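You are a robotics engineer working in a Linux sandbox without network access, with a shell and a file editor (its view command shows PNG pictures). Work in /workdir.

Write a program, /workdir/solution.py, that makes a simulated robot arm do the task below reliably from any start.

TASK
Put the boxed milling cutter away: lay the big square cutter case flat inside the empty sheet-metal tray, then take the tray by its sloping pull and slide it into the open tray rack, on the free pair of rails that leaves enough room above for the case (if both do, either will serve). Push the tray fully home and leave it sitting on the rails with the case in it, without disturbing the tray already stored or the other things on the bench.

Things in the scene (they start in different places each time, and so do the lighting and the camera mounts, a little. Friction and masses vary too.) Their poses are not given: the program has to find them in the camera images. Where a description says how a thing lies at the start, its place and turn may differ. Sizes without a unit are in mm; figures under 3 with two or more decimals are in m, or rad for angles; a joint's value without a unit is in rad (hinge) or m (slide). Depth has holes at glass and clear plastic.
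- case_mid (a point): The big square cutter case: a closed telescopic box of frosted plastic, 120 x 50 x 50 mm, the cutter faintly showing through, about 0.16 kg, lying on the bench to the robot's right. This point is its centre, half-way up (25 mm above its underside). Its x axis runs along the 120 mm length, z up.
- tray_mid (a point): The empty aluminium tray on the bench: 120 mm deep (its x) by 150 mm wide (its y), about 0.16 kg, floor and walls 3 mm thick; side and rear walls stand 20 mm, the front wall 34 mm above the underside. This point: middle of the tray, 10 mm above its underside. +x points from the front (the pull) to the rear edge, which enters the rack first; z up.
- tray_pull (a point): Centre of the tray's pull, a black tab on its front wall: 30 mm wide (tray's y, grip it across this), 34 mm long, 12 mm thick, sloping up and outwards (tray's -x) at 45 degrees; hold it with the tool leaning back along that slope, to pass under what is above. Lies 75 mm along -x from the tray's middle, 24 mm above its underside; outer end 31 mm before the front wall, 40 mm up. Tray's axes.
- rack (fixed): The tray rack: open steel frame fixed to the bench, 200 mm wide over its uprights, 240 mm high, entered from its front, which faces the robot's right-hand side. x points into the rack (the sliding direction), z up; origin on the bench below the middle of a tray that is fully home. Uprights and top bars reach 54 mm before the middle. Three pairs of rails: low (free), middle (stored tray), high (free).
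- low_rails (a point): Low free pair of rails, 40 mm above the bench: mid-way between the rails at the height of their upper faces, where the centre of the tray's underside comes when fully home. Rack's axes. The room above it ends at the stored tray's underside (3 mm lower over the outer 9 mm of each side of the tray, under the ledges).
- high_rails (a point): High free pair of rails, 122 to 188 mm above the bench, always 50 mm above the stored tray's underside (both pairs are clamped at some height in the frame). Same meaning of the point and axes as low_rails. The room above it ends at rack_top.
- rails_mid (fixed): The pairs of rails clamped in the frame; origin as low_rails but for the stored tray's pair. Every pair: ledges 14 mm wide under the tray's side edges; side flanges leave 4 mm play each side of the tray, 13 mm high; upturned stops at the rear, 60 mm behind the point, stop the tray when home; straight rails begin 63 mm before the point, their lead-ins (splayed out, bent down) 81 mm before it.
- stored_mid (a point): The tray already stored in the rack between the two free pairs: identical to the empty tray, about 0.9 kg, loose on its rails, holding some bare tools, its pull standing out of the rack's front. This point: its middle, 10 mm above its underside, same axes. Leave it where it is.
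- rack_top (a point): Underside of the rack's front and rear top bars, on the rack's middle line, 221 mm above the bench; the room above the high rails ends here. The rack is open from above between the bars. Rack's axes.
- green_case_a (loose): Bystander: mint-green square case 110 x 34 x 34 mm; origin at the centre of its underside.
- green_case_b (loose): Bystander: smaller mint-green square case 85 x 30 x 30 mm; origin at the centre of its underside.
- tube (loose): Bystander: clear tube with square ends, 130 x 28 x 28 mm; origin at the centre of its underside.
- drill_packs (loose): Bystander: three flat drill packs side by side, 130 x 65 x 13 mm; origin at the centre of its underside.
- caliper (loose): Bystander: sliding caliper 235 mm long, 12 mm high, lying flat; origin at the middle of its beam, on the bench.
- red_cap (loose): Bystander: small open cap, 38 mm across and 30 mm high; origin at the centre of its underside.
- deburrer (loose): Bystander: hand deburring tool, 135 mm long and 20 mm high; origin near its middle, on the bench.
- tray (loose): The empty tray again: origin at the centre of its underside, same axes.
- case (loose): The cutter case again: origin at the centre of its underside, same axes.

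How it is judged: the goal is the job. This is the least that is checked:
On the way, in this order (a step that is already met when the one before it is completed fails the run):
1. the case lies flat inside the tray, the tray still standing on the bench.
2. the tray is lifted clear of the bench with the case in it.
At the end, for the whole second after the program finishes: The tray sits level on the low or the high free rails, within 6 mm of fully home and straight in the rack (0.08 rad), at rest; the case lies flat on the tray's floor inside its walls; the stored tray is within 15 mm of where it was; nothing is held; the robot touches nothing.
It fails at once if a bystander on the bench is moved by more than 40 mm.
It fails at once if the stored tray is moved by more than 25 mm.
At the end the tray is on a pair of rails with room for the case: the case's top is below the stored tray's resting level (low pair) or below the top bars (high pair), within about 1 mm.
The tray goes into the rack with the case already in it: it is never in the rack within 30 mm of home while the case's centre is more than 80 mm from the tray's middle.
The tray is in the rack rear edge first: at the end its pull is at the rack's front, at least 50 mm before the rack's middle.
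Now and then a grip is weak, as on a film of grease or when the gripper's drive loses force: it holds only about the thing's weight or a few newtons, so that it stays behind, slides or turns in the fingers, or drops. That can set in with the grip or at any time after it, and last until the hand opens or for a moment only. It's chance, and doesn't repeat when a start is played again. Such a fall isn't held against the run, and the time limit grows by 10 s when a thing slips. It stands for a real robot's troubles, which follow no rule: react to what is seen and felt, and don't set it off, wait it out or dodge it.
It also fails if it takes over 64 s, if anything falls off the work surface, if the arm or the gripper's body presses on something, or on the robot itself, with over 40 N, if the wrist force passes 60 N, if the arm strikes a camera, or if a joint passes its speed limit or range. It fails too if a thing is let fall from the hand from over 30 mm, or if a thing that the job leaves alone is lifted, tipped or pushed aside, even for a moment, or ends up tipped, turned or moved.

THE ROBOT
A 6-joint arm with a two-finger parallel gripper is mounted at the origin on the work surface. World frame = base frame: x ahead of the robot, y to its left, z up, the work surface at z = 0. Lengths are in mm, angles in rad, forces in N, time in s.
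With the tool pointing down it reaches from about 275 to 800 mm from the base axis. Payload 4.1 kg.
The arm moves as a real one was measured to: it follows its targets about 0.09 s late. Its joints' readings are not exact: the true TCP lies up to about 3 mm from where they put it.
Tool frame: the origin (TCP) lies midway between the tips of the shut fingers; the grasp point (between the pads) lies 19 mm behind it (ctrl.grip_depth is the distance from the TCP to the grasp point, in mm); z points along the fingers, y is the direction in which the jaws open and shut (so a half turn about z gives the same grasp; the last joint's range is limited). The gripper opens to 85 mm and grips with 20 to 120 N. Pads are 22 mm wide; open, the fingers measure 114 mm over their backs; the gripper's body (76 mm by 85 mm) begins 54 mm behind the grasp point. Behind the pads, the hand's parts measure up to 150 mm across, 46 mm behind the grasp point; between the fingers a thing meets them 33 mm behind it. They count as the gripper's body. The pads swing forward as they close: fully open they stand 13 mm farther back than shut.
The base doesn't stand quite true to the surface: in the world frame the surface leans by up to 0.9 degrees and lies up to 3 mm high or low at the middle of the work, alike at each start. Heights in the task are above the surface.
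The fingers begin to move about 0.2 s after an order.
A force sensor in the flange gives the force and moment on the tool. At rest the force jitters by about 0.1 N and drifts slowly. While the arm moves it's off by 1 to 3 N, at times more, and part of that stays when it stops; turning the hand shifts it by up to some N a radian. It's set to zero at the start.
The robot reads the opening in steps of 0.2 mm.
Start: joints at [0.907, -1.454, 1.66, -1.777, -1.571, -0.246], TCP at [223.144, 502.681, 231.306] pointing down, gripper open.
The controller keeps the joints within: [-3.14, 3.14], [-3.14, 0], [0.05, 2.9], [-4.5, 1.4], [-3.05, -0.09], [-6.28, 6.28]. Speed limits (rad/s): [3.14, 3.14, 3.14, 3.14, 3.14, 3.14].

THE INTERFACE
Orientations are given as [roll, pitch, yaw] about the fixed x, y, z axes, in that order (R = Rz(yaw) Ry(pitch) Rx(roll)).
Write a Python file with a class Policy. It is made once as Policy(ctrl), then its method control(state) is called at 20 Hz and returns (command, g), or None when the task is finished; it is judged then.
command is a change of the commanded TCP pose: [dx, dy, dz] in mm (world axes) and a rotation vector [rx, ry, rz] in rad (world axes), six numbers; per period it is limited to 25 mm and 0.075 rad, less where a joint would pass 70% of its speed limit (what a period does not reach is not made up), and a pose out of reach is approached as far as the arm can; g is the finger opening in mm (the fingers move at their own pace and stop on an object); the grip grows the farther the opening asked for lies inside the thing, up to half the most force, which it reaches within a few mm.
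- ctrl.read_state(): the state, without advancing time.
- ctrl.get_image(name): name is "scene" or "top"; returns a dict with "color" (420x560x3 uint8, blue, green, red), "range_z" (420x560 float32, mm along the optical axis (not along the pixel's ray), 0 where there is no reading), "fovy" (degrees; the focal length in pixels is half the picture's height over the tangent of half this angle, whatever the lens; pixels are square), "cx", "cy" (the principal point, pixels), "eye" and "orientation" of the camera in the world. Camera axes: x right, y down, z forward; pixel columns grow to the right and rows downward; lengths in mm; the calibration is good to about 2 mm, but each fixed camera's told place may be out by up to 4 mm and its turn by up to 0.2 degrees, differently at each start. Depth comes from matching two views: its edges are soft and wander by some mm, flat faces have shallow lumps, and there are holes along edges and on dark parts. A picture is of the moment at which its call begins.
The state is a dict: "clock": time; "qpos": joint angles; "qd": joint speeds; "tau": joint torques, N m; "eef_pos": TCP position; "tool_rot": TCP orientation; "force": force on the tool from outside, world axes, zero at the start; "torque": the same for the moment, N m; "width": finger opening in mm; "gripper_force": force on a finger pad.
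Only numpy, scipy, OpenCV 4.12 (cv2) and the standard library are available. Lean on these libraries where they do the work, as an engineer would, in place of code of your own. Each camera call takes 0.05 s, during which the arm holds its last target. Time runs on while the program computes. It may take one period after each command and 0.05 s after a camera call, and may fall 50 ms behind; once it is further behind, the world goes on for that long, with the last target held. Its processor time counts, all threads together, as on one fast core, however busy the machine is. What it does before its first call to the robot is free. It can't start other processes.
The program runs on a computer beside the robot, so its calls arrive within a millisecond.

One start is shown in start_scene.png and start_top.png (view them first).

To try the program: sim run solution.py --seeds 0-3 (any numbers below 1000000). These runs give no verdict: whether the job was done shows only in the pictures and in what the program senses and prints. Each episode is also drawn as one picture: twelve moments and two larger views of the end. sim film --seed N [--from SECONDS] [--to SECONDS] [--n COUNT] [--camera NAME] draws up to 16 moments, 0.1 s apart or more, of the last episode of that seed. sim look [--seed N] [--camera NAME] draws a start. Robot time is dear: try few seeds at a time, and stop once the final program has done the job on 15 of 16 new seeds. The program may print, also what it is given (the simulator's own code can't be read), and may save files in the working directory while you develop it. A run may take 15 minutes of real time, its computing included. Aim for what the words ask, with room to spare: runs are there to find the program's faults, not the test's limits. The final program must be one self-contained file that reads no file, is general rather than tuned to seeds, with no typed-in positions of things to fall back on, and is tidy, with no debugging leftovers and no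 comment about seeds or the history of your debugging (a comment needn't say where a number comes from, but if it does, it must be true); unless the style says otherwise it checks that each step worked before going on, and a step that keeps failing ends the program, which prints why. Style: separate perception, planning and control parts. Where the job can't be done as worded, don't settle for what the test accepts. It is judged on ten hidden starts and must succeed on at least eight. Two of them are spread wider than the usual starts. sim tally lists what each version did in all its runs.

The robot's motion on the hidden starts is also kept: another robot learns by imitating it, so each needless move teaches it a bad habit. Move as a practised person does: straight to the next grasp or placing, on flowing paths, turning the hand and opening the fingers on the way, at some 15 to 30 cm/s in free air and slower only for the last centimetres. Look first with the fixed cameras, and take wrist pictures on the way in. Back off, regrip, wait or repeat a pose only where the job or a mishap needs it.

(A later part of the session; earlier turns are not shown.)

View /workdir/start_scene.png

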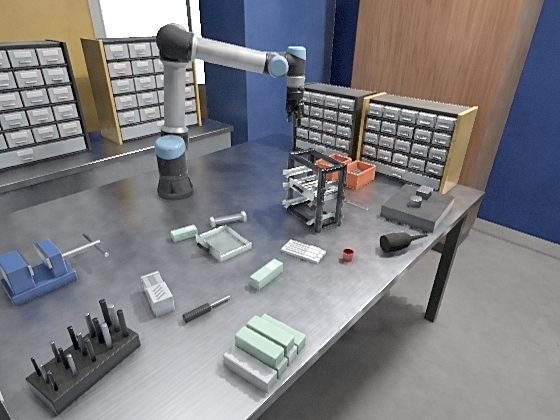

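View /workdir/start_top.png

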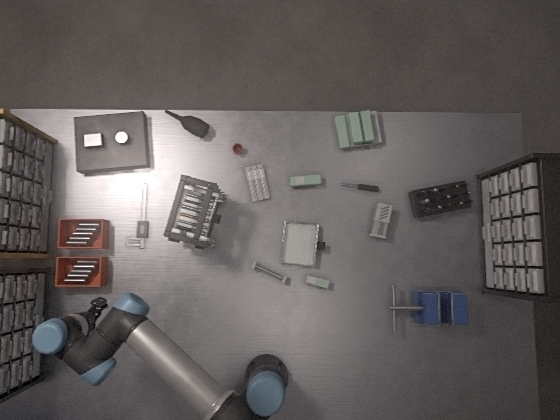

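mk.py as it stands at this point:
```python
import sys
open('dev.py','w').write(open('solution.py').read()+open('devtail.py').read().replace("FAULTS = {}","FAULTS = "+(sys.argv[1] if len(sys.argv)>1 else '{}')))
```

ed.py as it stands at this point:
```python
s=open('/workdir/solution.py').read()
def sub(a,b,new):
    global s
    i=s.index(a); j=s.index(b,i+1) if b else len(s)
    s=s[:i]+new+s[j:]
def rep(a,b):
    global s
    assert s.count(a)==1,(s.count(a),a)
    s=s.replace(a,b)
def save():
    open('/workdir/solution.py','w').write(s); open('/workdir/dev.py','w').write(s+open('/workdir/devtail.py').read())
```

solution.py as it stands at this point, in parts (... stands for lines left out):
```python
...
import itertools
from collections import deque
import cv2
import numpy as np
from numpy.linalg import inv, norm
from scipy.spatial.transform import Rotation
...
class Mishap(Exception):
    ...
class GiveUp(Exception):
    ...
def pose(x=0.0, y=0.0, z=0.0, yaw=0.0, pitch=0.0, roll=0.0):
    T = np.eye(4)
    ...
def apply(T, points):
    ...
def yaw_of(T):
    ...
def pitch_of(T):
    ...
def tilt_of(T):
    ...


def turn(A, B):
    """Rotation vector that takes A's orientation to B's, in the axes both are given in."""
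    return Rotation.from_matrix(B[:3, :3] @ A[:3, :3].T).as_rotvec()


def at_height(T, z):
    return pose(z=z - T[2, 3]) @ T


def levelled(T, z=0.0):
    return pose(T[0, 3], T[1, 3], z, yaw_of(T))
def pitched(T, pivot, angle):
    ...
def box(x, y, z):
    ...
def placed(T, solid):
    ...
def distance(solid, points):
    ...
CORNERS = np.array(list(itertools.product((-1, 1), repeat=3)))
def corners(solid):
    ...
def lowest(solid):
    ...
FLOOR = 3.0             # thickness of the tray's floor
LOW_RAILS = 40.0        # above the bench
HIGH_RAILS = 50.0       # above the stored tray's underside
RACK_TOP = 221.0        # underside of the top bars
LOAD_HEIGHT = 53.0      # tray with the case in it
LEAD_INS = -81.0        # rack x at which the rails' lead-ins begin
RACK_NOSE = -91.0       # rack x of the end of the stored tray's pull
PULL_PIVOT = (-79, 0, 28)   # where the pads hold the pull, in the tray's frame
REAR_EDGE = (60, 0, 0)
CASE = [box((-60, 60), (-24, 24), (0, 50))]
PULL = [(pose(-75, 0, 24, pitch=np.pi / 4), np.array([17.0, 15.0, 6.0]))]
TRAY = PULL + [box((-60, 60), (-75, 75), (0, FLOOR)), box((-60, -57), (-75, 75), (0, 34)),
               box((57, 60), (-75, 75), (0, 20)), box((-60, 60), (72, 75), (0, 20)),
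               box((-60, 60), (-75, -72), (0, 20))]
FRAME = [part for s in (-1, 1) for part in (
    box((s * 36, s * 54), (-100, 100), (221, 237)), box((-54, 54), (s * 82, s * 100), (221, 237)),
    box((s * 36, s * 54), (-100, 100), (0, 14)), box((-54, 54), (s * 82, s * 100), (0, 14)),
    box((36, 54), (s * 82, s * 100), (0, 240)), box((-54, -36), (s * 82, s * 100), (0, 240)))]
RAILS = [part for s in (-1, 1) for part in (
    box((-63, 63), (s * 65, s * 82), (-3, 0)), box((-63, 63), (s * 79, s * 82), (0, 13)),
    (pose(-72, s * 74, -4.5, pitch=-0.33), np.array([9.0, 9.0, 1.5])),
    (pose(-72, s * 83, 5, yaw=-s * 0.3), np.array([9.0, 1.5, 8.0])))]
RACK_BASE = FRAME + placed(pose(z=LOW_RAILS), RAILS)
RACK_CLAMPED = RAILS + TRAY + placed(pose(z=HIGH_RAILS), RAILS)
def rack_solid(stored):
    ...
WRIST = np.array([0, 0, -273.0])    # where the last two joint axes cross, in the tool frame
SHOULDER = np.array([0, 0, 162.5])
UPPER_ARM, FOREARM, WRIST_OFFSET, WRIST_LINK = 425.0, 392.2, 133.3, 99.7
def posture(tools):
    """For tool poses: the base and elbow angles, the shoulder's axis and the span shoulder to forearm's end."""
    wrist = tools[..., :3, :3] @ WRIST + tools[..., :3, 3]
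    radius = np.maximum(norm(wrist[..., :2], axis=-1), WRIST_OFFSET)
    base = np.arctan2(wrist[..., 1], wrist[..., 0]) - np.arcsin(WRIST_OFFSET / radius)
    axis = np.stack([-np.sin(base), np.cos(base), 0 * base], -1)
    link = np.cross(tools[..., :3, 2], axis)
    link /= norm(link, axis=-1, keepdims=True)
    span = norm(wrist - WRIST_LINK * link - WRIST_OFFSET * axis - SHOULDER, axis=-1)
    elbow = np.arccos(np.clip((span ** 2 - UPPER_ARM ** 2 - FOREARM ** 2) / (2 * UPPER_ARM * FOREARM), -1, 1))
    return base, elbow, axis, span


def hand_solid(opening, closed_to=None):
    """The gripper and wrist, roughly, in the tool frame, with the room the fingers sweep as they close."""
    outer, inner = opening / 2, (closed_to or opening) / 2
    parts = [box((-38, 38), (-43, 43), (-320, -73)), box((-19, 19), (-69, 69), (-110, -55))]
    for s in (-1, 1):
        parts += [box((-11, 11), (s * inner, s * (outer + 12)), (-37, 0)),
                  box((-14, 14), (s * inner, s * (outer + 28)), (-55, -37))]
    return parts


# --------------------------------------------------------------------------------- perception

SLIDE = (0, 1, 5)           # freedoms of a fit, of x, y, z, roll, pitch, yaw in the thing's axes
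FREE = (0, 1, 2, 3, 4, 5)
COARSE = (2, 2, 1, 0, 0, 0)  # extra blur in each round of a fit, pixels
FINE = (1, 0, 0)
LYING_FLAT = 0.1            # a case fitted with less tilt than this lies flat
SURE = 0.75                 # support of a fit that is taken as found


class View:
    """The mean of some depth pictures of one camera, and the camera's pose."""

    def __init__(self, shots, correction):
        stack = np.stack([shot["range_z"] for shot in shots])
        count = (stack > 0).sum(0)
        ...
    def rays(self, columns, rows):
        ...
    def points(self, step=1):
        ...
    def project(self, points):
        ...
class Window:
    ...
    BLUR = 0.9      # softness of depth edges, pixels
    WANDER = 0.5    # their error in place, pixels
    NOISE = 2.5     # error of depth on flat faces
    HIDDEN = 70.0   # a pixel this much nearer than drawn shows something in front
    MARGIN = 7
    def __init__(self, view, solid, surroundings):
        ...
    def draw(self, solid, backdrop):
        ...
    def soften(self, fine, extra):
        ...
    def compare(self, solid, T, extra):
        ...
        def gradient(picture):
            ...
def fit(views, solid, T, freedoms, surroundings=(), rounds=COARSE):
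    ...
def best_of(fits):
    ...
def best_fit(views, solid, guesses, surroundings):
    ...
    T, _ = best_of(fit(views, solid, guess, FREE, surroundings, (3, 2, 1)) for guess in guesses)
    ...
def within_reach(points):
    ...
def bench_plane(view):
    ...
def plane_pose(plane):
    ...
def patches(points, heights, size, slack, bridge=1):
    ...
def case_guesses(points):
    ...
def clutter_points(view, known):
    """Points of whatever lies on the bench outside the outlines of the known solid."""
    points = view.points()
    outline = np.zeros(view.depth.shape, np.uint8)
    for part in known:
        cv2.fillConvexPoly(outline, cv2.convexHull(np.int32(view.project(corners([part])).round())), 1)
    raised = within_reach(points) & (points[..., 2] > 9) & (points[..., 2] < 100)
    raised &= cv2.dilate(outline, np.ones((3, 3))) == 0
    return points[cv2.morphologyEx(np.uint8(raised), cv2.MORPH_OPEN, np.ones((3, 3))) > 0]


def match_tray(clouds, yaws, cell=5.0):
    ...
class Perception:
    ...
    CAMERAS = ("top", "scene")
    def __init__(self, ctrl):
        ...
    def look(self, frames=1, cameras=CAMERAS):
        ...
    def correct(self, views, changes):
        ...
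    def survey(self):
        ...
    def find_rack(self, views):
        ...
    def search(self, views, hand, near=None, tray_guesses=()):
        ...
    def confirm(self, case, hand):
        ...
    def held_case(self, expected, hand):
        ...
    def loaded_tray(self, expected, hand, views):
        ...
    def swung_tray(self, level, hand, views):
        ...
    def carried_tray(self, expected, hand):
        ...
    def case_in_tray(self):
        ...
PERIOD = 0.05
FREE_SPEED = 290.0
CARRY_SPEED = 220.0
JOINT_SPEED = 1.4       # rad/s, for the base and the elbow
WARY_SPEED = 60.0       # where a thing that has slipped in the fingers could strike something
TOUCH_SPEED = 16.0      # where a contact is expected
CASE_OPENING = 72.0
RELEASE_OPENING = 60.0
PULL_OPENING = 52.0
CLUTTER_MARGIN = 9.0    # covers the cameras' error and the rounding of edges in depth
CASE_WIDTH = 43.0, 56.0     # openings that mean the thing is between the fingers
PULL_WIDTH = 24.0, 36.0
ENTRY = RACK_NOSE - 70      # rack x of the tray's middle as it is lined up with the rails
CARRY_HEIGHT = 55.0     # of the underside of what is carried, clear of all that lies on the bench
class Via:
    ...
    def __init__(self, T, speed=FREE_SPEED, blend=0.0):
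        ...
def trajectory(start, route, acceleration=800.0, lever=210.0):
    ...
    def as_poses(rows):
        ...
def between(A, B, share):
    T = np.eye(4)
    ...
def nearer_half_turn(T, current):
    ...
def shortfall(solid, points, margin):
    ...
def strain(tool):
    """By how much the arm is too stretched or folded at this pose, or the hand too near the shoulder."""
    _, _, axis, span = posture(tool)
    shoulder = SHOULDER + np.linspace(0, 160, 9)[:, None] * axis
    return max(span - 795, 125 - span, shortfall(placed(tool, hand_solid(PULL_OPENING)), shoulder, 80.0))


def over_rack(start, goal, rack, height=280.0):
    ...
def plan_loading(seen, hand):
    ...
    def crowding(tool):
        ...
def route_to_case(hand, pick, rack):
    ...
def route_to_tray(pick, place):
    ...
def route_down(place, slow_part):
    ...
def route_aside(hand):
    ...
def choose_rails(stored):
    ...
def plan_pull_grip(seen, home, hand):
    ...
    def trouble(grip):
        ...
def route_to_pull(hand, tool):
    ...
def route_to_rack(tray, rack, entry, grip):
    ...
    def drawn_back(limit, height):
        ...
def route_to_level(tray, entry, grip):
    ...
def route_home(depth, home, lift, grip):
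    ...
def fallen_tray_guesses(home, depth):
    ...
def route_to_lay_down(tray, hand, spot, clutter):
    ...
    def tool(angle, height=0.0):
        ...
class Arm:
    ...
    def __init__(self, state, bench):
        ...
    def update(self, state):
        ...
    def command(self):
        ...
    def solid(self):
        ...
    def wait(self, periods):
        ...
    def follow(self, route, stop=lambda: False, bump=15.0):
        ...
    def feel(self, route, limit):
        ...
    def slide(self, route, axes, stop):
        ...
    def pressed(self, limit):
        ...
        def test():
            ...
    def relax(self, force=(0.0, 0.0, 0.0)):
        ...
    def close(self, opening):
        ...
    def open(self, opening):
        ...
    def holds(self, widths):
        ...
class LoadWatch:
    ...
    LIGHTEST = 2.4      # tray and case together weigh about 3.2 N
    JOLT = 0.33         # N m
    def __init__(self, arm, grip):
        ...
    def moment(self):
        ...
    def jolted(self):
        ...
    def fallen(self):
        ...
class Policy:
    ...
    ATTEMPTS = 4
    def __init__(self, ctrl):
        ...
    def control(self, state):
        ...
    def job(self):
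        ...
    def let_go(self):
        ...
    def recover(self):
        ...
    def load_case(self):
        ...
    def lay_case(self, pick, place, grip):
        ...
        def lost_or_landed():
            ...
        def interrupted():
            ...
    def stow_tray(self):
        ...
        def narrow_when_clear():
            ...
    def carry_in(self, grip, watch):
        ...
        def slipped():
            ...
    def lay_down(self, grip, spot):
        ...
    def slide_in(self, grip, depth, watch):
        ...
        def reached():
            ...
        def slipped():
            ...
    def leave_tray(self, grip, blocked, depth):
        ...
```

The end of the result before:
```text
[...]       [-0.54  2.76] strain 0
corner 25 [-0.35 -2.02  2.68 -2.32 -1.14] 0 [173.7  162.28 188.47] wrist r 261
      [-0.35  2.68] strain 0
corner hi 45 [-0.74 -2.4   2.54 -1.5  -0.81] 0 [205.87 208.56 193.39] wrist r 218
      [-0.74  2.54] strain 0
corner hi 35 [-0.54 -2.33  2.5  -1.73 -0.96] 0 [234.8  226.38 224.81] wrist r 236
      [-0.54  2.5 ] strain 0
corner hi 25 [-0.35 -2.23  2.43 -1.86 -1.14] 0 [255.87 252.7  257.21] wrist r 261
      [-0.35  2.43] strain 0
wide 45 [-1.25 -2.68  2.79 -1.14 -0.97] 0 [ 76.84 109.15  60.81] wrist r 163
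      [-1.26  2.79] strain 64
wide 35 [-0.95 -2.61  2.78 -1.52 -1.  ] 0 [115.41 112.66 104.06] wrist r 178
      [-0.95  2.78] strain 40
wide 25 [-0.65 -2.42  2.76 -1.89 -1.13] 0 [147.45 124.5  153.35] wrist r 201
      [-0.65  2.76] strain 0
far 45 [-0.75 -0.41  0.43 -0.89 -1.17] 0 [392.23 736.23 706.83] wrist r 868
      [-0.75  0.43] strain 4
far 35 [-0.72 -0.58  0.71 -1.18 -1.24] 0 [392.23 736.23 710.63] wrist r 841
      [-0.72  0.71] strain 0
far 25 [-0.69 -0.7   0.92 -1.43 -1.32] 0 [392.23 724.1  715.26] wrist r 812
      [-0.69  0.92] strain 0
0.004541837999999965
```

```bash
cd /workdir; sed -i 's/span - 795, 125 - span/span - 790, 165 - span/' solution.py; cp solution.py work.py; sed -i "s#/workdir/solution.py#/workdir/work.py#g" ed.py; sed -i "s/solution.py/work.py/" mk.py; echo "open('solution.py','w').write(''.join(l for l in open('work.py') if 'self.note(' not in l))" >> mk.py; python3 mk.py; awk 'length>110' solution.py | wc -l; sed -n '/^class Perception/,$p' solution.py | head -330
```

```bash
cd /workdir; sed -n '/^class Perception/,$p' solution.py | tail -n +331
```

```text
6
class Perception:
    """Finds the things with the two fixed cameras and keeps their latest poses."""

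    CAMERAS = ("top", "scene")

    def __init__(self, ctrl):
        self.ctrl = ctrl
        self.corrections = [np.eye(4), np.eye(4)]
        self.bench = self.rack = self.stored = self.rack_solid = None
        self.tray = self.case = self.clutter = None

    def look(self, frames=1, cameras=CAMERAS):
        return [View([self.ctrl.get_image(name) for _ in range(frames)], correction)
                for name, correction in zip(self.CAMERAS, self.corrections) if name in cameras]

    def correct(self, views, changes):
        for index, change in enumerate(changes):
            views[index].pose = change @ views[index].pose
            self.corrections[index] = change @ self.corrections[index]

    def survey(self):
        """The first look: bench and rack, which also bring the cameras into agreement, then the rest."""
        views = self.look(3)
        planes = [bench_plane(view) for view in views]
        self.bench = plane_pose(np.mean(planes, 0))
        self.correct(views, [inv(plane_pose(plane)) for plane in planes])
        self.find_rack(views)
        self.search(views, [])

    def find_rack(self, views):
        points = views[0].points()
        tops = patches(points, (226, 250), (195, 106), 40, bridge=3)
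        if not tops:
            raise GiveUp("the rack is not to be seen")
        top = tops[0][0]
        rack = pose(*top[:3, 3], yaw=(yaw_of(top) + np.pi / 2) % np.pi)
        x, y, z = apply(inv(rack), points.reshape(-1, 3)).T
        stored = np.percentile(z[(abs(x - 10) < 22) & (abs(y) < 50) & (z < 180)], 10) - FLOOR
        seen = [fit([view], rack_solid(stored), rack, SLIDE)[0] for view in views]
        middle = np.mean([T[:3, 3] for T in seen], 0)
        self.correct(views, [pose(*middle - T[:3, 3]) for T in seen])
        self.rack = pose(*middle, yaw=np.mean([yaw_of(T) for T in seen]))
        tools = box((-57, 57), (-72, 72), (stored, stored + 9))
        self.stored = fit(views, RACK_CLAMPED, self.rack @ pose(z=stored), [2],
                          placed(self.rack, RACK_BASE + [tools]), (0, 0, 0))[0][2, 3]
        self.rack_solid = placed(self.rack, rack_solid(self.stored))

    def search(self, views, hand, near=None, tray_guesses=()):
        """Search the bench for the tray and the case, after a mishap only `near` where it happened."""
        clouds = [view.points() for view in views]
        if near is not None:
            clouds = [np.where(norm(cloud[..., :2] - near[:2], axis=2)[..., None] < 380, cloud, np.nan)
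                      for cloud in clouds]
        around = hand + self.rack_solid
        case, support = best_fit(views, CASE, case_guesses(clouds[0]), around)
        beside_tray = around + (placed(case, CASE) if support > SURE else [])
        guesses = [match_tray(clouds, yaw_of(self.rack) + np.radians(np.arange(-88, 89, 8)))]
        guesses += [] if self.tray is None else [levelled(self.tray)]
        tray, tray_support = best_of(fit(views, TRAY, T, SLIDE, beside_tray) for T in guesses)
        if tray_support < 0.88 and near is not None:
            other, other_support = best_fit(views, TRAY, [tray, *tray_guesses], beside_tray)
            if other_support > tray_support + 0.05:
                tray, tray_support = other, other_support
        if support < 0.88:
            inside = [fit(views, CASE, tray @ pose(x=x, z=FLOOR, yaw=np.pi / 2), SLIDE, around + placed(tray, TRAY))
                      for x in (-25, 0, 25)]
            case, support = best_of([(case, support), *inside])
        if support < SURE:
            raise GiveUp("the case is not to be seen lying down")
        if fit(views, TRAY, tray, SLIDE, around + placed(case, CASE), (0,))[1] < 0.65:
            raise GiveUp("the tray is not to be seen the right way up")
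        self.tray = tray
        self.case = levelled(case) if tilt_of(case) < LYING_FLAT and case[2, 3] < 6 else case
        self.clutter = clutter_points(views[0], placed(tray, TRAY) + placed(case, CASE) + self.rack_solid)

    def confirm(self, case, hand):
        """Look again at the resting tray and at the case, expected at the given pose."""
        views = self.look()
        around = hand + self.rack_solid
        case, case_support = fit(views, CASE, case, FREE, around + placed(self.tray, TRAY), (2, 2, 1, 0))
        tray, tray_support = fit(views, TRAY, self.tray, SLIDE, around + placed(case, CASE), FINE)
        if min(case_support, tray_support) < SURE:
            return False
        self.case, self.tray = case, tray
        return True

    def held_case(self, expected, hand):
        """The pose of the case in the fingers, from one picture from the side."""
        views = self.look(cameras=("scene",))
        around = hand + placed(self.tray, TRAY)
        case, support = fit(views, CASE, expected, FREE, around, (2, 1, 0))
        if support < 0.85:
            case, _ = best_fit(views, CASE, [case, pose(z=-18) @ expected], around)
        return case

    def loaded_tray(self, expected, hand, views):
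        """Follow the tray and the case in it to about the expected pose; False if they are not there."""
        around = hand + self.rack_solid
        case = levelled(inv(self.tray) @ self.case, FLOOR)
        tray, _ = fit(views, TRAY + placed(case, CASE), expected, FREE, around, (2, 2, 1))
        for guess in (case, pose(x=28 - case[0, 3]) @ case):
            found, case_support = fit(views, CASE, tray @ guess, SLIDE, around + placed(tray, TRAY), (2, 1, 0))
            if case_support > SURE:
                break
        case = inv(tray) @ found
        tray, support = fit(views, TRAY + placed(case, CASE), tray, FREE, around, (0, 0, 0))
        if min(case_support, support) < SURE:
            return False
        self.tray, self.case = tray, tray @ case
        return self.case_in_tray()

    def swung_tray(self, level, hand, views):
        """The pose of a tray that may have swung down from `level` about the pads."""
        guesses = [pitched(level, PULL_PIVOT, angle) for angle in np.radians(np.arange(0, 91, 10))]
        guesses = [T for T in guesses if apply(T, REAR_EDGE)[2] > -15]
        return best_fit(views, TRAY, guesses, hand + self.rack_solid)[0]

    def carried_tray(self, expected, hand):
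        """Look at the loaded tray in the hand, which may have swung; False if it is not found."""
        views = self.look()
        return (self.loaded_tray(expected, hand, views)
                or self.loaded_tray(self.swung_tray(expected, hand, views), hand, views))

    def case_in_tray(self):
        """Whether the case lies on the tray's floor; resting on a wall would raise its middle by 8 mm."""
        case = inv(self.tray) @ self.case
        inside = np.all(np.abs(corners(placed(levelled(case), CASE))[:, :2]) < (63, 78))
        return inside and tilt_of(case) < 0.25 and abs(apply(case, (0, 0, 25))[2] - 25 - FLOOR) < 5


# ----------------------------------------------------------------------------------- planning

PERIOD = 0.05
FREE_SPEED = 290.0
CARRY_SPEED = 220.0
JOINT_SPEED = 1.4       # rad/s, for the base and the elbow
WARY_SPEED = 60.0       # where a thing that has slipped in the fingers could strike something
TOUCH_SPEED = 16.0      # where a contact is expected
CASE_OPENING = 72.0
RELEASE_OPENING = 60.0
PULL_OPENING = 52.0
CLUTTER_MARGIN = 9.0    # covers the cameras' error and the rounding of edges in depth
CASE_WIDTH = 43.0, 56.0     # openings that mean the thing is between the fingers
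PULL_WIDTH = 24.0, 36.0
ENTRY = RACK_NOSE - 70      # rack x of the tray's middle as it is lined up with the rails
CARRY_HEIGHT = 55.0     # of the underside of what is carried, clear of all that lies on the bench


class Via:
    """A pose on a route, the speed towards it, and how far before it the next leg may be blended in."""

    def __init__(self, T, speed=FREE_SPEED, blend=0.0):
        self.pose, self.speed, self.blend = T, speed, blend


def trajectory(start, route, acceleration=800.0, lever=210.0):
    """One pose a period along the route, from rest to rest. A turn of 1 rad counts as `lever` mm."""
    def as_poses(rows):
        poses = np.tile(np.eye(4), (len(rows), 1, 1))
        poses[:, :3, :3] = Rotation.from_rotvec(rows[:, 3:] / lever).as_matrix() @ start[:3, :3]
        poses[:, :3, 3] = rows[:, :3]
        return poses

    knots = np.array([np.r_[T[:3, 3], lever * turn(start, T)] for T in [start] + [v.pose for v in route]])
    legs = np.diff(knots, axis=0)
    lengths = np.maximum(norm(legs, axis=1), 1e-6)
    points, limits = [knots[:1]], [[0.0]]
    cut_before = 0.0
    for i, via in enumerate(route):
        cut = min(via.blend, lengths[i] - cut_before, 0.6 * lengths[i + 1]) if i + 1 < len(route) else 0.0
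        entry = knots[i + 1] - legs[i] / lengths[i] * cut
        points.append(np.linspace(points[-1][-1], entry, int(lengths[i]) + 4)[1:])
        limits.append(np.full(len(points[-1]), via.speed))
        if cut:
            t = np.linspace(0, 1, int(2 * cut) + 4)[1:, None]
            leave = knots[i + 1] + legs[i + 1] / lengths[i + 1] * cut
            points.append((1 - t) ** 2 * entry + 2 * t * (1 - t) * knots[i + 1] + t ** 2 * leave)
            limits.append(np.full(len(t), max(via.speed, route[i + 1].speed)))
        cut_before = cut
    points, limits = np.vstack(points), np.concatenate(limits)
    distinct = np.r_[True, norm(np.diff(points, axis=0), axis=1) > 1e-4]
    points, limits = points[distinct], limits[distinct]
    if len(points) < 3:
        return [route[-1].pose]
    steps = norm(np.diff(points, axis=0), axis=1)
    bend = norm(np.diff(np.diff(points, axis=0) / steps[:, None], axis=0), axis=1) / np.maximum(steps[1:], 0.3)
    squared = np.r_[0, np.minimum(limits[1:-1] ** 2, 1.5 * acceleration / np.maximum(bend, 1e-9)), 0]
    gain = 2 * acceleration * np.r_[0, np.cumsum(steps)]
    squared = np.minimum.accumulate(squared - gain) + gain
    squared = np.minimum.accumulate((squared + gain)[::-1])[::-1] - gain
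    speeds = np.sqrt(np.maximum(squared, 0))
    joint_steps = np.abs(np.diff(posture(as_poses(points))[:2])).max(0)
    times = np.r_[0, np.cumsum(np.maximum(2 * steps / (speeds[1:] + speeds[:-1]), joint_steps / JOINT_SPEED))]
    ticks = np.linspace(0, times[-1], int(np.ceil(times[-1] / PERIOD)) + 1)[1:]
    samples = np.stack([np.interp(ticks, times, column) for column in points.T], 1)
    return list(as_poses(samples))


def between(A, B, share):
    T = np.eye(4)
    T[:3, :3] = Rotation.from_rotvec(share * turn(A, B)).as_matrix() @ A[:3, :3]
    T[:3, 3] = A[:3, 3] + share * (B[:3, 3] - A[:3, 3])
    return T


def nearer_half_turn(T, current):
    """Of the two equal ways to hold the jaws, the one that turns the last joint less."""
    wrists = [apply(tool, WRIST) for tool in (current, T)]
    swung = pose(yaw=np.arctan2(*wrists[1][1::-1]) - np.arctan2(*wrists[0][1::-1])) @ current
    return min((T, T @ pose(yaw=np.pi)), key=lambda option: norm(turn(swung, option)))


def shortfall(solid, points, margin):
    """By how much the points come nearer to the solid than the margin."""
    return margin - distance(solid, points).min(initial=margin)


def strain(tool):
    """By how much the arm is too stretched or folded at this pose, or the hand too near the shoulder."""
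    _, _, axis, span = posture(tool)
    shoulder = SHOULDER + np.linspace(0, 160, 9)[:, None] * axis
    return max(span - 790, 165 - span, shortfall(placed(tool, hand_solid(PULL_OPENING)), shoulder, 80.0))


def over_rack(start, goal, rack, height=280.0):
    """Vias that take the empty hand over the rack where the straight line comes near it."""
    shares = np.linspace(0, 1, 41)
    line = start[:3, 3] + shares[:, None] * (goal[:3, 3] - start[:3, 3])
    near = shares[distance(placed(rack, [box((RACK_NOSE, 65), (-105, 105), (0, 400))]), line) < 100]
    if not len(near):
        return []
    return [Via(at_height(between(start, goal, share), height), blend=45 if share < 0.1 else 90)
            for share in sorted({near[0], near[-1]})]


def plan_loading(seen, hand):
    """The tool's pose on the case, in the case's frame, and the case's pose in the tray.

    Where the tray stands close to the rack the case goes farther forward, so that the hand's links
    clear the rack, and is held higher, so that the fingers clear the tray's front wall.
    """
    links = apply(inv(seen.rack) @ seen.tray, [[69, 19, 0], [69, -19, 0]])[:, 0].max()
    forward = np.clip(links - RACK_NOSE + 12, 6, 25)
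    by_wall = forward > 10 or distance(placed(seen.tray, TRAY), seen.case[None, :3, 3])[0] < 60
    tools = [seen.case @ pose(x=along, z=tips, roll=np.pi)
             for along in (0, -25, 25) for tips in ((35, 38) if by_wall else (20, 27, 35, 38))]
    nose = apply(seen.rack, np.mgrid[RACK_NOSE:-50:20, -100:101:20, 30:241:20].reshape(3, -1).T)

    def crowding(tool):
        parts = placed(tool, hand_solid(CASE_OPENING))
        return max(shortfall(parts, seen.clutter, CLUTTER_MARGIN), shortfall(parts, nose, 5.0))

    pick = min(tools, key=crowding)
    if shortfall(placed(pick, hand_solid(CASE_OPENING)), nose, 0.0) > 8 or strain(pick) > 20:
        raise GiveUp("the case lies where the hand cannot get at it")
    pick = nearer_half_turn(pick, hand)
    grip = inv(seen.case) @ pick
    place = nearer_half_turn(seen.tray @ pose(x=-forward, z=FLOOR + 1, yaw=np.pi / 2) @ grip, pick)
    return grip, place @ inv(grip)


def route_to_case(hand, pick, rack):
    above = pick @ pose(z=-75)
    return over_rack(hand, above, rack) + [Via(above, blend=45), Via(pick @ pose(z=-20)), Via(pick, 100)]


def route_to_tray(pick, place):
    height = max(place[2, 3] + CARRY_HEIGHT + 10, pick[2, 3] + 55)
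    return [Via(at_height(pick, height), CARRY_SPEED, 28), Via(at_height(place, height), FREE_SPEED, 24),
            *route_down(place, 3)]


def route_down(place, slow_part):
    return [Via(pose(z=max(slow_part + 5, 28)) @ place, 150), Via(pose(z=slow_part) @ place, WARY_SPEED),
            Via(place, TOUCH_SPEED)]


def route_aside(hand):
    """Draw the hand in towards the base, out of the cameras' way."""
    bearing = min(np.arctan2(hand[1, 3], hand[0, 3]), -0.3)
    aside = pose(310 * np.cos(bearing), 310 * np.sin(bearing), 150, yaw_of(hand), roll=np.pi)
    return [Via(aside)]


def choose_rails(stored):
    """Height of the free rails with more room above, and how far above them the tray travels in."""
    options = [(stored - 3 - LOW_RAILS, LOW_RAILS), (RACK_TOP - stored - HIGH_RAILS, stored + HIGH_RAILS)]
    room, height = max(options)
    if room < LOAD_HEIGHT:
        raise GiveUp("neither pair of rails has room for the case")
    return height, min(4.0, (room - LOAD_HEIGHT) / 2)


def plan_pull_grip(seen, home, hand):
    """The tool's pose on the pull, in the tray's frame, with the fingertips just short of the wall.

    The tool leans along the pull. It stands steeper and holds less of the pull only as far as needed
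    to clear something lying behind the pull or to ease the arm, and only while it still passes under
    the stored tray's pull.
    """
    options = [(45, 0), (45, 2), (35, 0), (35, 3), (40, 6), (25, 0), (25, 3), (35, 6), (25, 6)]
    grips = [pose(-63.5 - 11 * np.cos(np.radians(lean)), 0, 20.5 + higher, pitch=-np.radians(lean), roll=np.pi)
             for lean, higher in options]
    parts = hand_solid(PULL_OPENING, 30)
    clutter = apply(inv(seen.tray), seen.clutter)
    stored_pull = corners(placed(pose(z=seen.stored - home[2, 3] - 4), PULL))

    def trouble(grip):
        extremes = seen.tray @ grip, seen.tray @ grip @ pose(z=-70), home @ pose(x=ENTRY) @ grip
        return max(shortfall(placed(grip, parts), clutter, CLUTTER_MARGIN),
                   3 * shortfall(placed(grip, parts), stored_pull, 4.0), max(map(strain, extremes)) / 3)

    return inv(seen.tray) @ nearer_half_turn(seen.tray @ min(grips, key=trouble), hand)


def route_to_pull(hand, tool):
    route = [Via(tool @ pose(z=-25)), Via(tool, 70)]
    if norm((inv(tool) @ hand)[:2, 3]) < 12 and norm(turn(hand, tool)) < 0.3:
        return route
    route.insert(0, Via(tool @ pose(z=-85), blend=40))
    if hand[2, 3] < 70:
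        route.insert(0, Via(at_height(hand, 88), blend=30))
    return route


def route_to_rack(tray, rack, entry, grip):
    """Lift the tray, drawing it away first if it stands under the rack's nose, and bring it to `entry`."""
    rear = corners(placed(inv(rack) @ tray, TRAY))[:, 0].max()
    underside = lowest(placed(tray, TRAY))
```

```text
    def drawn_back(limit, height):
        return pose(*-rack[:3, 0] * max(rear - limit, 0)) @ pose(z=height - underside) @ tray @ grip

    route = [Via(drawn_back(RACK_NOSE - 11, CARRY_HEIGHT), 150, 20), Via(entry @ grip, CARRY_SPEED)]
    if rear > LEAD_INS - 8:
        route.insert(0, Via(drawn_back(LEAD_INS - 8, 8), 80, 5))
    return route


def route_to_level(tray, entry, grip):
    """Bring a tray that has turned a little in the fingers level again, and on to `entry`."""
    level = pitched(tray, PULL_PIVOT, -pitch_of(tray))
    route = [Via(entry @ grip, CARRY_SPEED)]
    if norm(level[:3, 3] - entry[:3, 3]) > 30:
        route.insert(0, Via(at_height(level, max(level[2, 3], CARRY_HEIGHT)) @ grip, 150, 10))
    return route


def route_home(depth, home, lift, grip):
    """Slide the tray in from rack x = `depth`: gently past the lead-ins, then on until it is stopped."""
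    stages = [(-145, lift, 100, 6), (-125, lift, WARY_SPEED, 0), (-50, lift, 140, 10), (-7.5, 1.5, 120, 0),
              (12, 1.5, TOUCH_SPEED, 0)]
    return [Via(home @ pose(x=x, z=z) @ grip, speed, blend) for x, z, speed, blend in stages if x > depth + 2]


def fallen_tray_guesses(home, depth):
    """Where to look for a tray let go at rack x = `depth`: on the rails, or slid back off them."""
    guesses = [home @ pose(x=depth + x) for x in (0, -15)]
    for x in (-110, -125, -140):
        guesses.append(pitched(home @ pose(x=x), REAR_EDGE, -np.arcsin(min(home[2, 3], 50) / 120)))
    return guesses


def route_to_lay_down(tray, hand, spot, clutter):
    """Lay down a tray that has swung in the fingers: rear edge first, then in an arc about that edge.

    A tray that hangs free or steeply goes back to `spot`; any other stays where it is, on whatever lies there.
    Returns the route and the tray's place on the bench.
    """
    edge, heading = apply(tray, REAR_EDGE), np.arctan2(-tray[0, 1], tray[1, 1])
    swing = np.arctan2(-tray[2, 0], tray[2, 2])
    hangs = edge[2] > 40 or swing > 1.0
    flat = spot if hangs else pose(edge[0], edge[1], 0, heading) @ pose(x=-REAR_EDGE[0])
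    x, y, z = apply(inv(flat), clutter).T
    rest = z[(x > -95) & (x < -10) & (abs(y) < 70)].max(initial=0.0) / 140
    turned = pose(yaw=yaw_of(flat) - heading) @ pose(*-apply(tray, PULL_PIVOT)) @ hand

    def tool(angle, height=0.0):
        return pose(*apply(pitched(flat, REAR_EDGE, angle), PULL_PIVOT) + (0, 0, height)) @ turned

    route = []
    if hangs:
        height = max(edge[2], CARRY_HEIGHT + 10)
        route = [Via(pose(z=height - edge[2]) @ hand, 100, 15), Via(tool(swing, height), 150, 15)]
    route += [Via(tool(angle), WARY_SPEED, 5) for angle in np.linspace(max(swing, rest), rest, 6)[:-1]]
    return route + [Via(tool(rest, 1.5), 30)], flat


# ------------------------------------------------------------------------------------ control

class Arm:
    """Motion primitives. Each is a generator that sets `target` and `opening` and yields once a period."""

    def __init__(self, state, bench):
        self.bench = bench
        self.update(state)
        self.target = self.commanded = self.pose
        self.opening = state["width"]

    def update(self, state):
        self.pose = inv(self.bench) @ pose(*state["eef_pos"], *state["tool_rot"][::-1])
        self.force = np.asarray(state["force"]) @ self.bench[:3, :3]
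        self.torque = np.asarray(state["torque"]) @ self.bench[:3, :3]
        self.width = state["width"]

    def command(self):
        """The step from the last commanded pose towards the target, within a period's limits."""
        shift, rotation = self.target[:3, 3] - self.commanded[:3, 3], turn(self.commanded, self.target)
        share = 1 / max(1, norm(shift) / 24, norm(rotation) / 0.073)
        self.commanded = between(self.commanded, self.target, share)
        to_world = self.bench[:3, :3]
        return share * np.r_[to_world @ shift, to_world @ rotation], self.opening

    def solid(self):
        return placed(self.pose, hand_solid(self.width))

    def wait(self, periods):
        for _ in range(periods):
            yield

    def follow(self, route, stop=lambda: False, bump=15.0):
        """Follow the route. Returns False if `stop` came true; a sudden force is a mishap."""
        forces = deque([self.force], maxlen=4)
        for T in trajectory(self.target, route):
            self.target = T
            yield
            if stop():
                return False
            if norm(self.force - forces[0]) > bump:
                self.relax(self.force - forces[0])
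                raise Mishap("the hand struck something")
            forces.append(self.force)
        return True

    def feel(self, route, limit):
        """Follow the route down until the hand is pushed up with the given force."""
        if not (yield from self.follow(route, self.pressed(limit), bump=35)):
            self.relax()

    def slide(self, route, axes, stop):
        """Follow the route along x of `axes`, giving way to forces across it. True if it was blocked."""
        unloaded, give = self.force, np.zeros(3)
        for T in trajectory(self.target, route):
            self.target = pose(*axes[:3, :3] @ give) @ T
            yield
            force = (self.force - unloaded) @ axes[:3, :3]
            if -force[0] > 5.5 + 0.5 * norm(force[1:]) or norm(force) > 20:
                self.relax(force @ axes[:3, :3].T)
                return True
            if stop():
                break
            give[1:] += 0.015 * (force[1:] - np.clip(force[1:], -4, 4))
        return False

    def pressed(self, limit):
        """A test for being pushed up with the given force since about half a second."""
        forces = deque([self.force[2]], maxlen=10)

        def test():
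            forces.append(self.force[2])
            return self.force[2] - np.median(forces) > limit
        return test

    def relax(self, force=(0.0, 0.0, 0.0)):
        """Stop pressing: stay where the arm is, or give way a little to a large force."""
        size = max(norm(force), 1e-6)
        self.target = pose(*np.multiply(force, np.clip((size - 12) / 8, 0, 2) / size)) @ self.pose

    def close(self, opening):
        """Close the fingers and wait until they stand still."""
        self.opening, start = opening, self.width
        for period in range(30):
            before = self.width
            yield
            if abs(self.width - before) < 0.3 and (self.width < start - 1 or period > 8):
                return

    def open(self, opening):
        """Open the fingers and wait until they are nearly there."""
        self.opening = opening
        for _ in range(20):
            if self.width > opening - 5:
                return
            yield

    def holds(self, widths):
        return widths[0] < self.width < widths[1]


class LoadWatch:
    """Tells from the wrist's moment about the jaws whether the tray still stands out from the hand."""

    LIGHTEST = 2.4      # tray and case together weigh about 3.2 N
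    JOLT = 0.33         # N m

    def __init__(self, arm, grip):
        self.arm = arm
        self.least = self.LIGHTEST * abs(apply(grip, WRIST)[0]) / 1000
        self.unloaded = self.moment()
        self.loads = []

    def moment(self):
        across = np.cross((0, 0, 1), self.arm.pose[:3, 2])
        return self.arm.torque @ across / norm(across)

    def jolted(self):
        self.loads.append(self.moment() - self.unloaded)
        return abs(self.loads[-1] - max(np.median(self.loads[-12:]), self.least)) > self.JOLT or self.fallen()

    def fallen(self):
        return self.moment() - self.unloaded < 0.7 * self.least


class Policy:
    """Runs the job as a generator that is advanced once a period."""

    ATTEMPTS = 4

    def __init__(self, ctrl):
        self.ctrl = ctrl
        self.seen = Perception(ctrl)
        self.arm = self.home = self.lift = None
        self.at_pull = False
        self.tray_guesses = []
        self.steps = self.job()

    def control(self, state):
        if self.arm:
            self.arm.update(state)
        try:
            next(self.steps)
        except StopIteration:
            return None
        except GiveUp as reason:
            print("Stopped:", reason)
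            return None
        return self.arm.command()

    def job(self):
        seen = self.seen
        seen.survey()
        self.arm = Arm(self.ctrl.read_state(), seen.bench)
        rails, self.lift = choose_rails(seen.stored)
        self.home = seen.rack @ pose(z=rails)
        for attempt in range(self.ATTEMPTS):
            try:
                if attempt:
                    yield from self.recover()
                if not seen.case_in_tray():
                    yield from self.load_case()
                yield from self.stow_tray()
                print("Done: the tray is home with the case in it.")
                return
            except Mishap as mishap:
                print("Mishap:", mishap)
        raise GiveUp("too many mishaps")

    def let_go(self):
        """Open the hand and draw it clear."""
        arm = self.arm
        yield from arm.open(PULL_OPENING if self.at_pull else max(arm.opening, RELEASE_OPENING))
        back = 50 if self.at_pull else 90 - arm.target[2, 3]
        if back > 5:
            yield from arm.follow([Via(arm.target @ pose(z=-back), 200)], bump=np.inf)
            yield from arm.wait(2)

    def recover(self):
        """Free the hand and find the tray and the case again."""
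        arm, seen = self.arm, self.seen
        scene_of_mishap = arm.pose[:3, 3]
        yield from arm.wait(2)
        yield from self.let_go()
        if not self.tray_guesses and seen.confirm(seen.case, arm.solid()):
            return
        if not self.at_pull:
            yield from arm.follow(route_aside(arm.target))
            yield from arm.wait(2)
        seen.search(seen.look(2), arm.solid(), scene_of_mishap, self.tray_guesses)
        self.tray_guesses = []

    def load_case(self):
        arm, seen = self.arm, self.seen
        if seen.tray[2, 3] > 25:
            raise GiveUp("the case is out of the tray, and the tray is not on the bench")
        grip, laid = plan_loading(seen, arm.target)
        pick, place = seen.case @ grip, laid @ grip
        arm.opening, self.at_pull = CASE_OPENING, False
        yield from arm.follow(route_to_case(arm.target, pick, seen.rack))
        yield from arm.close(CASE_WIDTH[0] - 5)
        if not arm.holds(CASE_WIDTH):
            raise Mishap("the fingers missed the case")
        yield from self.lay_case(pick, place, grip)
        arm.opening = RELEASE_OPENING
        yield from arm.wait(2)
        found = seen.confirm(laid, arm.solid())
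        yield from arm.open(RELEASE_OPENING)
        if not (found and seen.case_in_tray()):
            seen.case = laid
            raise Mishap("the case is not lying flat in the tray")

    def lay_case(self, pick, place, grip):
        """Carry the case into the tray, glancing at it on the way in case it has sunk in the fingers."""
        arm, pressed = self.arm, self.arm.pressed(5)
        sunk = None

        def lost_or_landed():
            return not arm.holds(CASE_WIDTH) or (sunk is not None and pressed())

        def interrupted():
            nonlocal sunk
            offset = arm.pose[:3, 3] - place[:3, 3]
            if sunk is None and norm(offset[:2]) < 25 and offset[2] > 45 and arm.holds(CASE_WIDTH):
                expected = arm.pose @ inv(grip)
                held = self.seen.held_case(expected, arm.solid())
                sunk = lowest(placed(expected, CASE)) - lowest(placed(held, CASE))
                return sunk > 8
            return lost_or_landed()

        arrived = yield from arm.follow(route_to_tray(pick, place), interrupted, bump=25)
        if not arrived and arm.holds(CASE_WIDTH) and sunk > 8:
            route = [Via(at_height(place, arm.target[2, 3]), 120, 5), *route_down(place, min(sunk + 7, 50))]
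            arrived = yield from arm.follow(route, lost_or_landed)
        if not arm.holds(CASE_WIDTH):
            raise Mishap("the case slipped from the fingers")
        if not arrived:
            arm.relax((0, 0, 16))

    def stow_tray(self):
        arm, seen = self.arm, self.seen
        grip = plan_pull_grip(seen, self.home, arm.target)
        racked = inv(self.home) @ seen.tray
        on_rails = racked[0, 3] > -100 and norm(racked[1:3, 3]) < 10

        def narrow_when_clear():
            if arm.pose[2, 3] > 60:
                arm.opening = PULL_OPENING

        self.at_pull = True
        yield from arm.follow(route_to_pull(arm.target, seen.tray @ grip), narrow_when_clear)
        arm.opening = PULL_WIDTH[0] - 6
        yield from arm.wait(2)
        watch = LoadWatch(arm, grip)
        loaded = on_rails or (seen.confirm(seen.case, arm.solid()) and seen.case_in_tray())
        yield from arm.close(arm.opening)
        if not loaded:
            raise Mishap("the case is not lying flat in the tray")
        if not arm.holds(PULL_WIDTH):
            raise Mishap("the fingers missed the pull")
        if on_rails:
            blocked, depth = yield from self.slide_in(grip, racked[0, 3], watch)
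        else:
            grip, blocked, depth = yield from self.carry_in(grip, watch)
        yield from self.leave_tray(grip, blocked, depth)

    def carry_in(self, grip, watch):
        """Lift the tray, line it up with its rails and slide it in; if that fails, lay it down again."""
        arm, seen = self.arm, self.seen
        spot, entry = levelled(seen.tray), self.home @ pose(x=ENTRY, z=self.lift)
        route = route_to_rack(seen.tray, seen.rack, entry, grip)
        lifted = arm.pose[2, 3] + 22

        def slipped():
            return not arm.holds(PULL_WIDTH) or ((watch.loads or arm.pose[2, 3] > lifted) and watch.jolted())

        for _ in range(6):
            try:
                arrived = yield from arm.follow(route, slipped, bump=20)
            except Mishap:
                break
            yield from arm.wait(2 if arrived else 6)
            expected = arm.pose @ inv(grip)
            if not arm.holds(PULL_WIDTH):
                self.tray_guesses = [levelled(expected, 15) @ pose(x=x) for x in (0, -25, 25)]
                raise Mishap("the tray slipped from the fingers")
            if watch.fallen() or not seen.carried_tray(expected, arm.solid()):
                break
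            off, grip = inv(expected) @ seen.tray, inv(seen.tray) @ arm.pose
            if abs(pitch_of(off)) > 0.35 or (entry @ grip)[2, 2] > -0.45:
                grip = off @ grip
                break
            if not arrived or tilt_of(off) > 0.06 or norm(off[:3, 3]) > 13:
                route = route_to_level(seen.tray, entry, grip)
                continue
            blocked, depth = yield from self.slide_in(grip, ENTRY, watch)
            if depth > -45:
                return grip, blocked, depth
            route = [Via(entry @ grip, 100)]
            yield from arm.follow(route, bump=np.inf)
        yield from self.lay_down(grip, spot)
        raise Mishap("the tray did not stay level in the fingers with the case in it")

    def lay_down(self, grip, spot):
        arm, seen = self.arm, self.seen
        yield from arm.wait(4)
        tray = seen.swung_tray(arm.pose @ inv(grip), arm.solid(), seen.look())
        route, flat = route_to_lay_down(tray, arm.target, spot, seen.clutter)
        self.tray_guesses = [flat, pose(z=15) @ flat]
        yield from arm.feel(route, 25)

    def slide_in(self, grip, depth, watch):
        """Slide the tray in from rack x = `depth`. Returns whether it was blocked, and how far it came."""
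        arm, home = self.arm, self.home

        def reached():
            return (inv(home) @ arm.pose @ inv(grip))[0, 3]

        def slipped():
            return not arm.holds(PULL_WIDTH) or (reached() + REAR_EDGE[0] < LEAD_INS and watch.jolted())

        blocked = yield from arm.slide(route_home(depth, home, self.lift, grip), home, slipped)
        self.tray_guesses = fallen_tray_guesses(home, min(reached(), 0))
        if not arm.holds(PULL_WIDTH):
            raise Mishap("the tray slipped from the fingers")
        return blocked, reached()

    def leave_tray(self, grip, blocked, depth):
        """Set the tray on the rails, let go, and check that it sits at home."""
        arm, seen, home = self.arm, self.seen, self.home
        yield from arm.wait(1)
        yield from arm.feel([Via(arm.target @ inv(grip) @ pose(x=-0.6, z=-5) @ grip, 12)], 2.5)
        yield from self.let_go()
        found = seen.loaded_tray(home @ pose(x=min(depth, 0)), arm.solid(), seen.look())
        off = inv(home) @ seen.tray
        felt_home = blocked and depth > -4
        if not found or off[0, 3] < (-6 if felt_home else -3) or abs(off[2, 3]) > 6 or tilt_of(off) > 0.085:
            raise Mishap("the tray is not sitting at home")
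```

```bash
cd /workdir; python3 - <<'E'
from ed import *
import ed
rep('''        self.search(views, [])
''','''        self.search(views, [])
        known = placed(self.tray, TRAY) + placed(self.case, CASE) + self.rack_solid
        self.clutter = clutter_points(views[0], known)
''')
rep('''        self.clutter = clutter_points(views[0], placed(tray, TRAY) + placed(case, CASE) + self.rack_solid)
''','')
rep("(points[..., 2] > 9) & (points[..., 2] < 100)","(points[..., 2] > 9) & (points[..., 2] < 150)")
rep('''        beside_tray = around''','''        if support < SURE:
            case, support = best_fit(views, CASE, case_guesses(clouds[1]), around)
        beside_tray = around''')
rep('''            inside = [fit(views, CASE, tray @ pose(x=x, z=FLOOR, yaw=np.pi / 2), SLIDE, around + placed(tray, TRAY))
                      for x in (-25, 0, 25)]
''','''            guesses = [tray @ pose(x=x, z=FLOOR, yaw=np.pi / 2) for x in (-25, 0, 25)]
            inside = [fit(views, CASE, T, SLIDE, around + placed(tray, TRAY)) for T in guesses]
''')
rep("(0,))[1] < 0.65","(0,))[1] < FAIRLY_SURE")
rep("SURE = 0.75                 # support of a fit that is taken as found\n","SURE = 0.75                 # support of a fit that is taken as found\nFAIRLY_SURE = 0.65          # the same for the bare tray, whose thin walls show less well\n")
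rep('''        if min(case_support, tray_support) < SURE:
            return False
        self.case, self.tray = case, tray
''','''        if case_support < SURE or tray_support < FAIRLY_SURE:
            return False
        self.case = case
        if norm(apply(tray, PULL_PIVOT) - apply(self.tray, PULL_PIVOT)) > 3.5:   # more than a fit's scatter
            self.tray = tray
''')
rep('''        yield from arm.feel(route, 25)
''','''        pressed = arm.pressed(25)
        if not (yield from arm.follow(route, lambda: pressed() or not arm.holds(PULL_WIDTH), bump=np.inf)):
            arm.relax()
''')
sub('    def feel(self','    def slide(self','')
rep('''        yield from arm.feel([Via(arm.target @ inv(grip) @ pose(x=-0.6, z=-5) @ grip, 12)], 2.5)
''','''        lowered = arm.target @ inv(grip) @ pose(x=-0.6, z=-5) @ grip
        if not (yield from arm.follow([Via(lowered, 12)], arm.pressed(2.5), bump=35)):
            arm.relax()
''')
rep("ATTEMPTS = 4","ATTEMPTS = 5")
rep('''                print("Done: the tray is home with the case in it.")
''','''                print("Done: the loaded tray sits on the rails %.0f mm above the bench, seen %.1f mm from home."
                      % (rails, abs((inv(self.home) @ seen.tray)[0, 3])))
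''')
rep('''    def lay_down(self, grip, spot):
''','''    def lay_down(self, grip, spot):
        """Put the tray back on the bench, however it now hangs in the fingers."""
''')
rep('''    def load_case(self):
''','''    def load_case(self):
        """Pick the case and lay it in the tray; look at it while the fingers open."""
''')
rep('''    def stow_tray(self):
''','''    def stow_tray(self):
        """Take the tray by its pull, looking at it while the fingers close, and put it in the rack."""
''')
rep('''    def find_rack(self, views):
''','''    def find_rack(self, views):
        """The rack's pose, from its top frame, and the height of the stored tray's underside."""
''')
rep('''    def jolted(self):
''','''    def jolted(self):
        """Take this period's reading; True if it breaks with the ones before."""
''')
rep('''    def fallen(self):
''','''    def fallen(self):
        """True if the tray hangs down, rests on something or is gone."""
''')
rep('''    """A test for being pushed up with the given force since about half a second."""''','''    """A test, to be made each period, for a rise of the upward force within half a second."""''')
rep('''    A tray that hangs free or steeply goes back to `spot`; any other stays where it is, on whatever lies there.
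    Returns the route''','''    A tray that hangs free or steeply goes back to `spot`; any other stays where it is, on whatever
    lies there. Returns the route''')
rep('''    """For tool poses: the base and elbow angles, the shoulder's axis and the span shoulder to forearm's end."""''','''    """For tool poses: base angle, elbow angle, shoulder axis, span from shoulder to forearm's end."""''')
rep('''    """The gripper and wrist, roughly, in the tool frame, with the room the fingers sweep as they close."""''','''    """Gripper and wrist, roughly, in the tool frame, with the room the fingers sweep as they close."""''')
rep('''            if not arrived or tilt_of(off) > 0.06''','''            if not arrived or tilt_of(off) > 0.06''')
rep('''            if abs(pitch_of(off)) > 0.35 or (entry @ grip)[2, 2] > -0.45:
''','''            if abs(pitch_of(off)) > 0.35 or np.pi - tilt_of(entry @ grip) > MOST_LEAN:
''')
rep("CARRY_HEIGHT = 55.0     #","MOST_LEAN = 1.1             # of the tool, when it makes up for a tray that has turned in the fingers\nCARRY_HEIGHT = 55.0         #")
rep("CLUTTER_MARGIN = 9.0    #","CLUTTER_MARGIN = 9.0        #")
# move `between` to the geometry section
i=ed.s.index('def between'); j=ed.s.index('def nearer_half_turn'); b=ed.s[i:j]; ed.s=ed.s[:i]+ed.s[j:]
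rep('def at_height',b+'def at_height')
save()
E
python3 mk.py; grep -c note solution.py; sim run solution.py --seeds 100-107
```

```text
0
seed 100: ran (16.83 s, 0.38 s of it while the program computed)
  peaks (forces smoothed over 0.04 s; joint_speed as a share of its limit): {'wrist_N': 14.42, 'joint_speed': 0.27}
  printed:
    Done: the loaded tray sits on the rails 40 mm above the bench, seen 1.7 mm from home.
seed 101: ran (17.08 s, 0.33 s of it while the program computed)
  peaks (forces smoothed over 0.04 s; joint_speed as a share of its limit): {'wrist_N': 17.92, 'joint_speed': 0.28}
  printed:
    Done: the loaded tray sits on the rails 40 mm above the bench, seen 2.2 mm from home.
seed 102: ran (16.6 s, 0.3 s of it while the program computed)
  peaks (forces smoothed over 0.04 s; joint_speed as a share of its limit): {'wrist_N': 10.87, 'joint_speed': 0.3}
  printed:
    Done: the loaded tray sits on the rails 40 mm above the bench, seen 0.4 mm from home.
seed 103: ran (16.43 s, 0.38 s of it while the program computed)
  peaks (forces smoothed over 0.04 s; joint_speed as a share of its limit): {'wrist_N': 11.37, 'joint_speed': 0.33}
  printed:
    Done: the loaded tray sits on the rails 141 mm above the bench, seen 0.3 mm from home.
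seed 104: ran (17.39 s, 0.59 s of it while the program computed)
  peaks (forces smoothed over 0.04 s; joint_speed as a share of its limit): {'wrist_N': 16.54, 'joint_speed': 0.29}
  printed:
    Done: the loaded tray sits on the rails 40 mm above the bench, seen 0.6 mm from home.
seed 105: ran (18.61 s, 0.61 s of it while the program computed)
  peaks (forces smoothed over 0.04 s; joint_speed as a share of its limit): {'wrist_N': 12.42, 'joint_speed': 0.29}
  printed:
    Done: the loaded tray sits on the rails 40 mm above the bench, seen 1.3 mm from home.
seed 106: ran (18.25 s, 0.35 s of it while the program computed)
  peaks (forces smoothed over 0.04 s; joint_speed as a share of its limit): {'wrist_N': 12.49, 'joint_speed': 0.29}
  printed:
    Done: the loaded tray sits on the rails 147 mm above the bench, seen 0.7 mm from home.
seed 107: ran (22.32 s, 0.78 s of it while the program computed)
  peaks (forces smoothed over 0.04 s; joint_speed as a share of its limit): {'wrist_N': 15.41, 'joint_speed': 0.28}
  printed:
    Mishap: the tray slipped from the fingers
    Done: the loaded tray sits on the rails 40 mm above the bench, seen 0.6 mm from home.
seed 100 drawn, picture: /workdir/pics/film_52_100.png
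seed 101 drawn, picture: /workdir/pics/film_52_101.png
seed 102 drawn, picture: /workdir/pics/film_52_102.png
seed 103 drawn, picture: /workdir/pics/film_52_103.png
seed 104 drawn, picture: /workdir/pics/film_52_104.png
seed 105 drawn, picture: /workdir/pics/film_52_105.png
seed 106 drawn, picture: /workdir/pics/film_52_106.png
seed 107 drawn, picture: /workdir/pics/film_52_107.png
8 run
```

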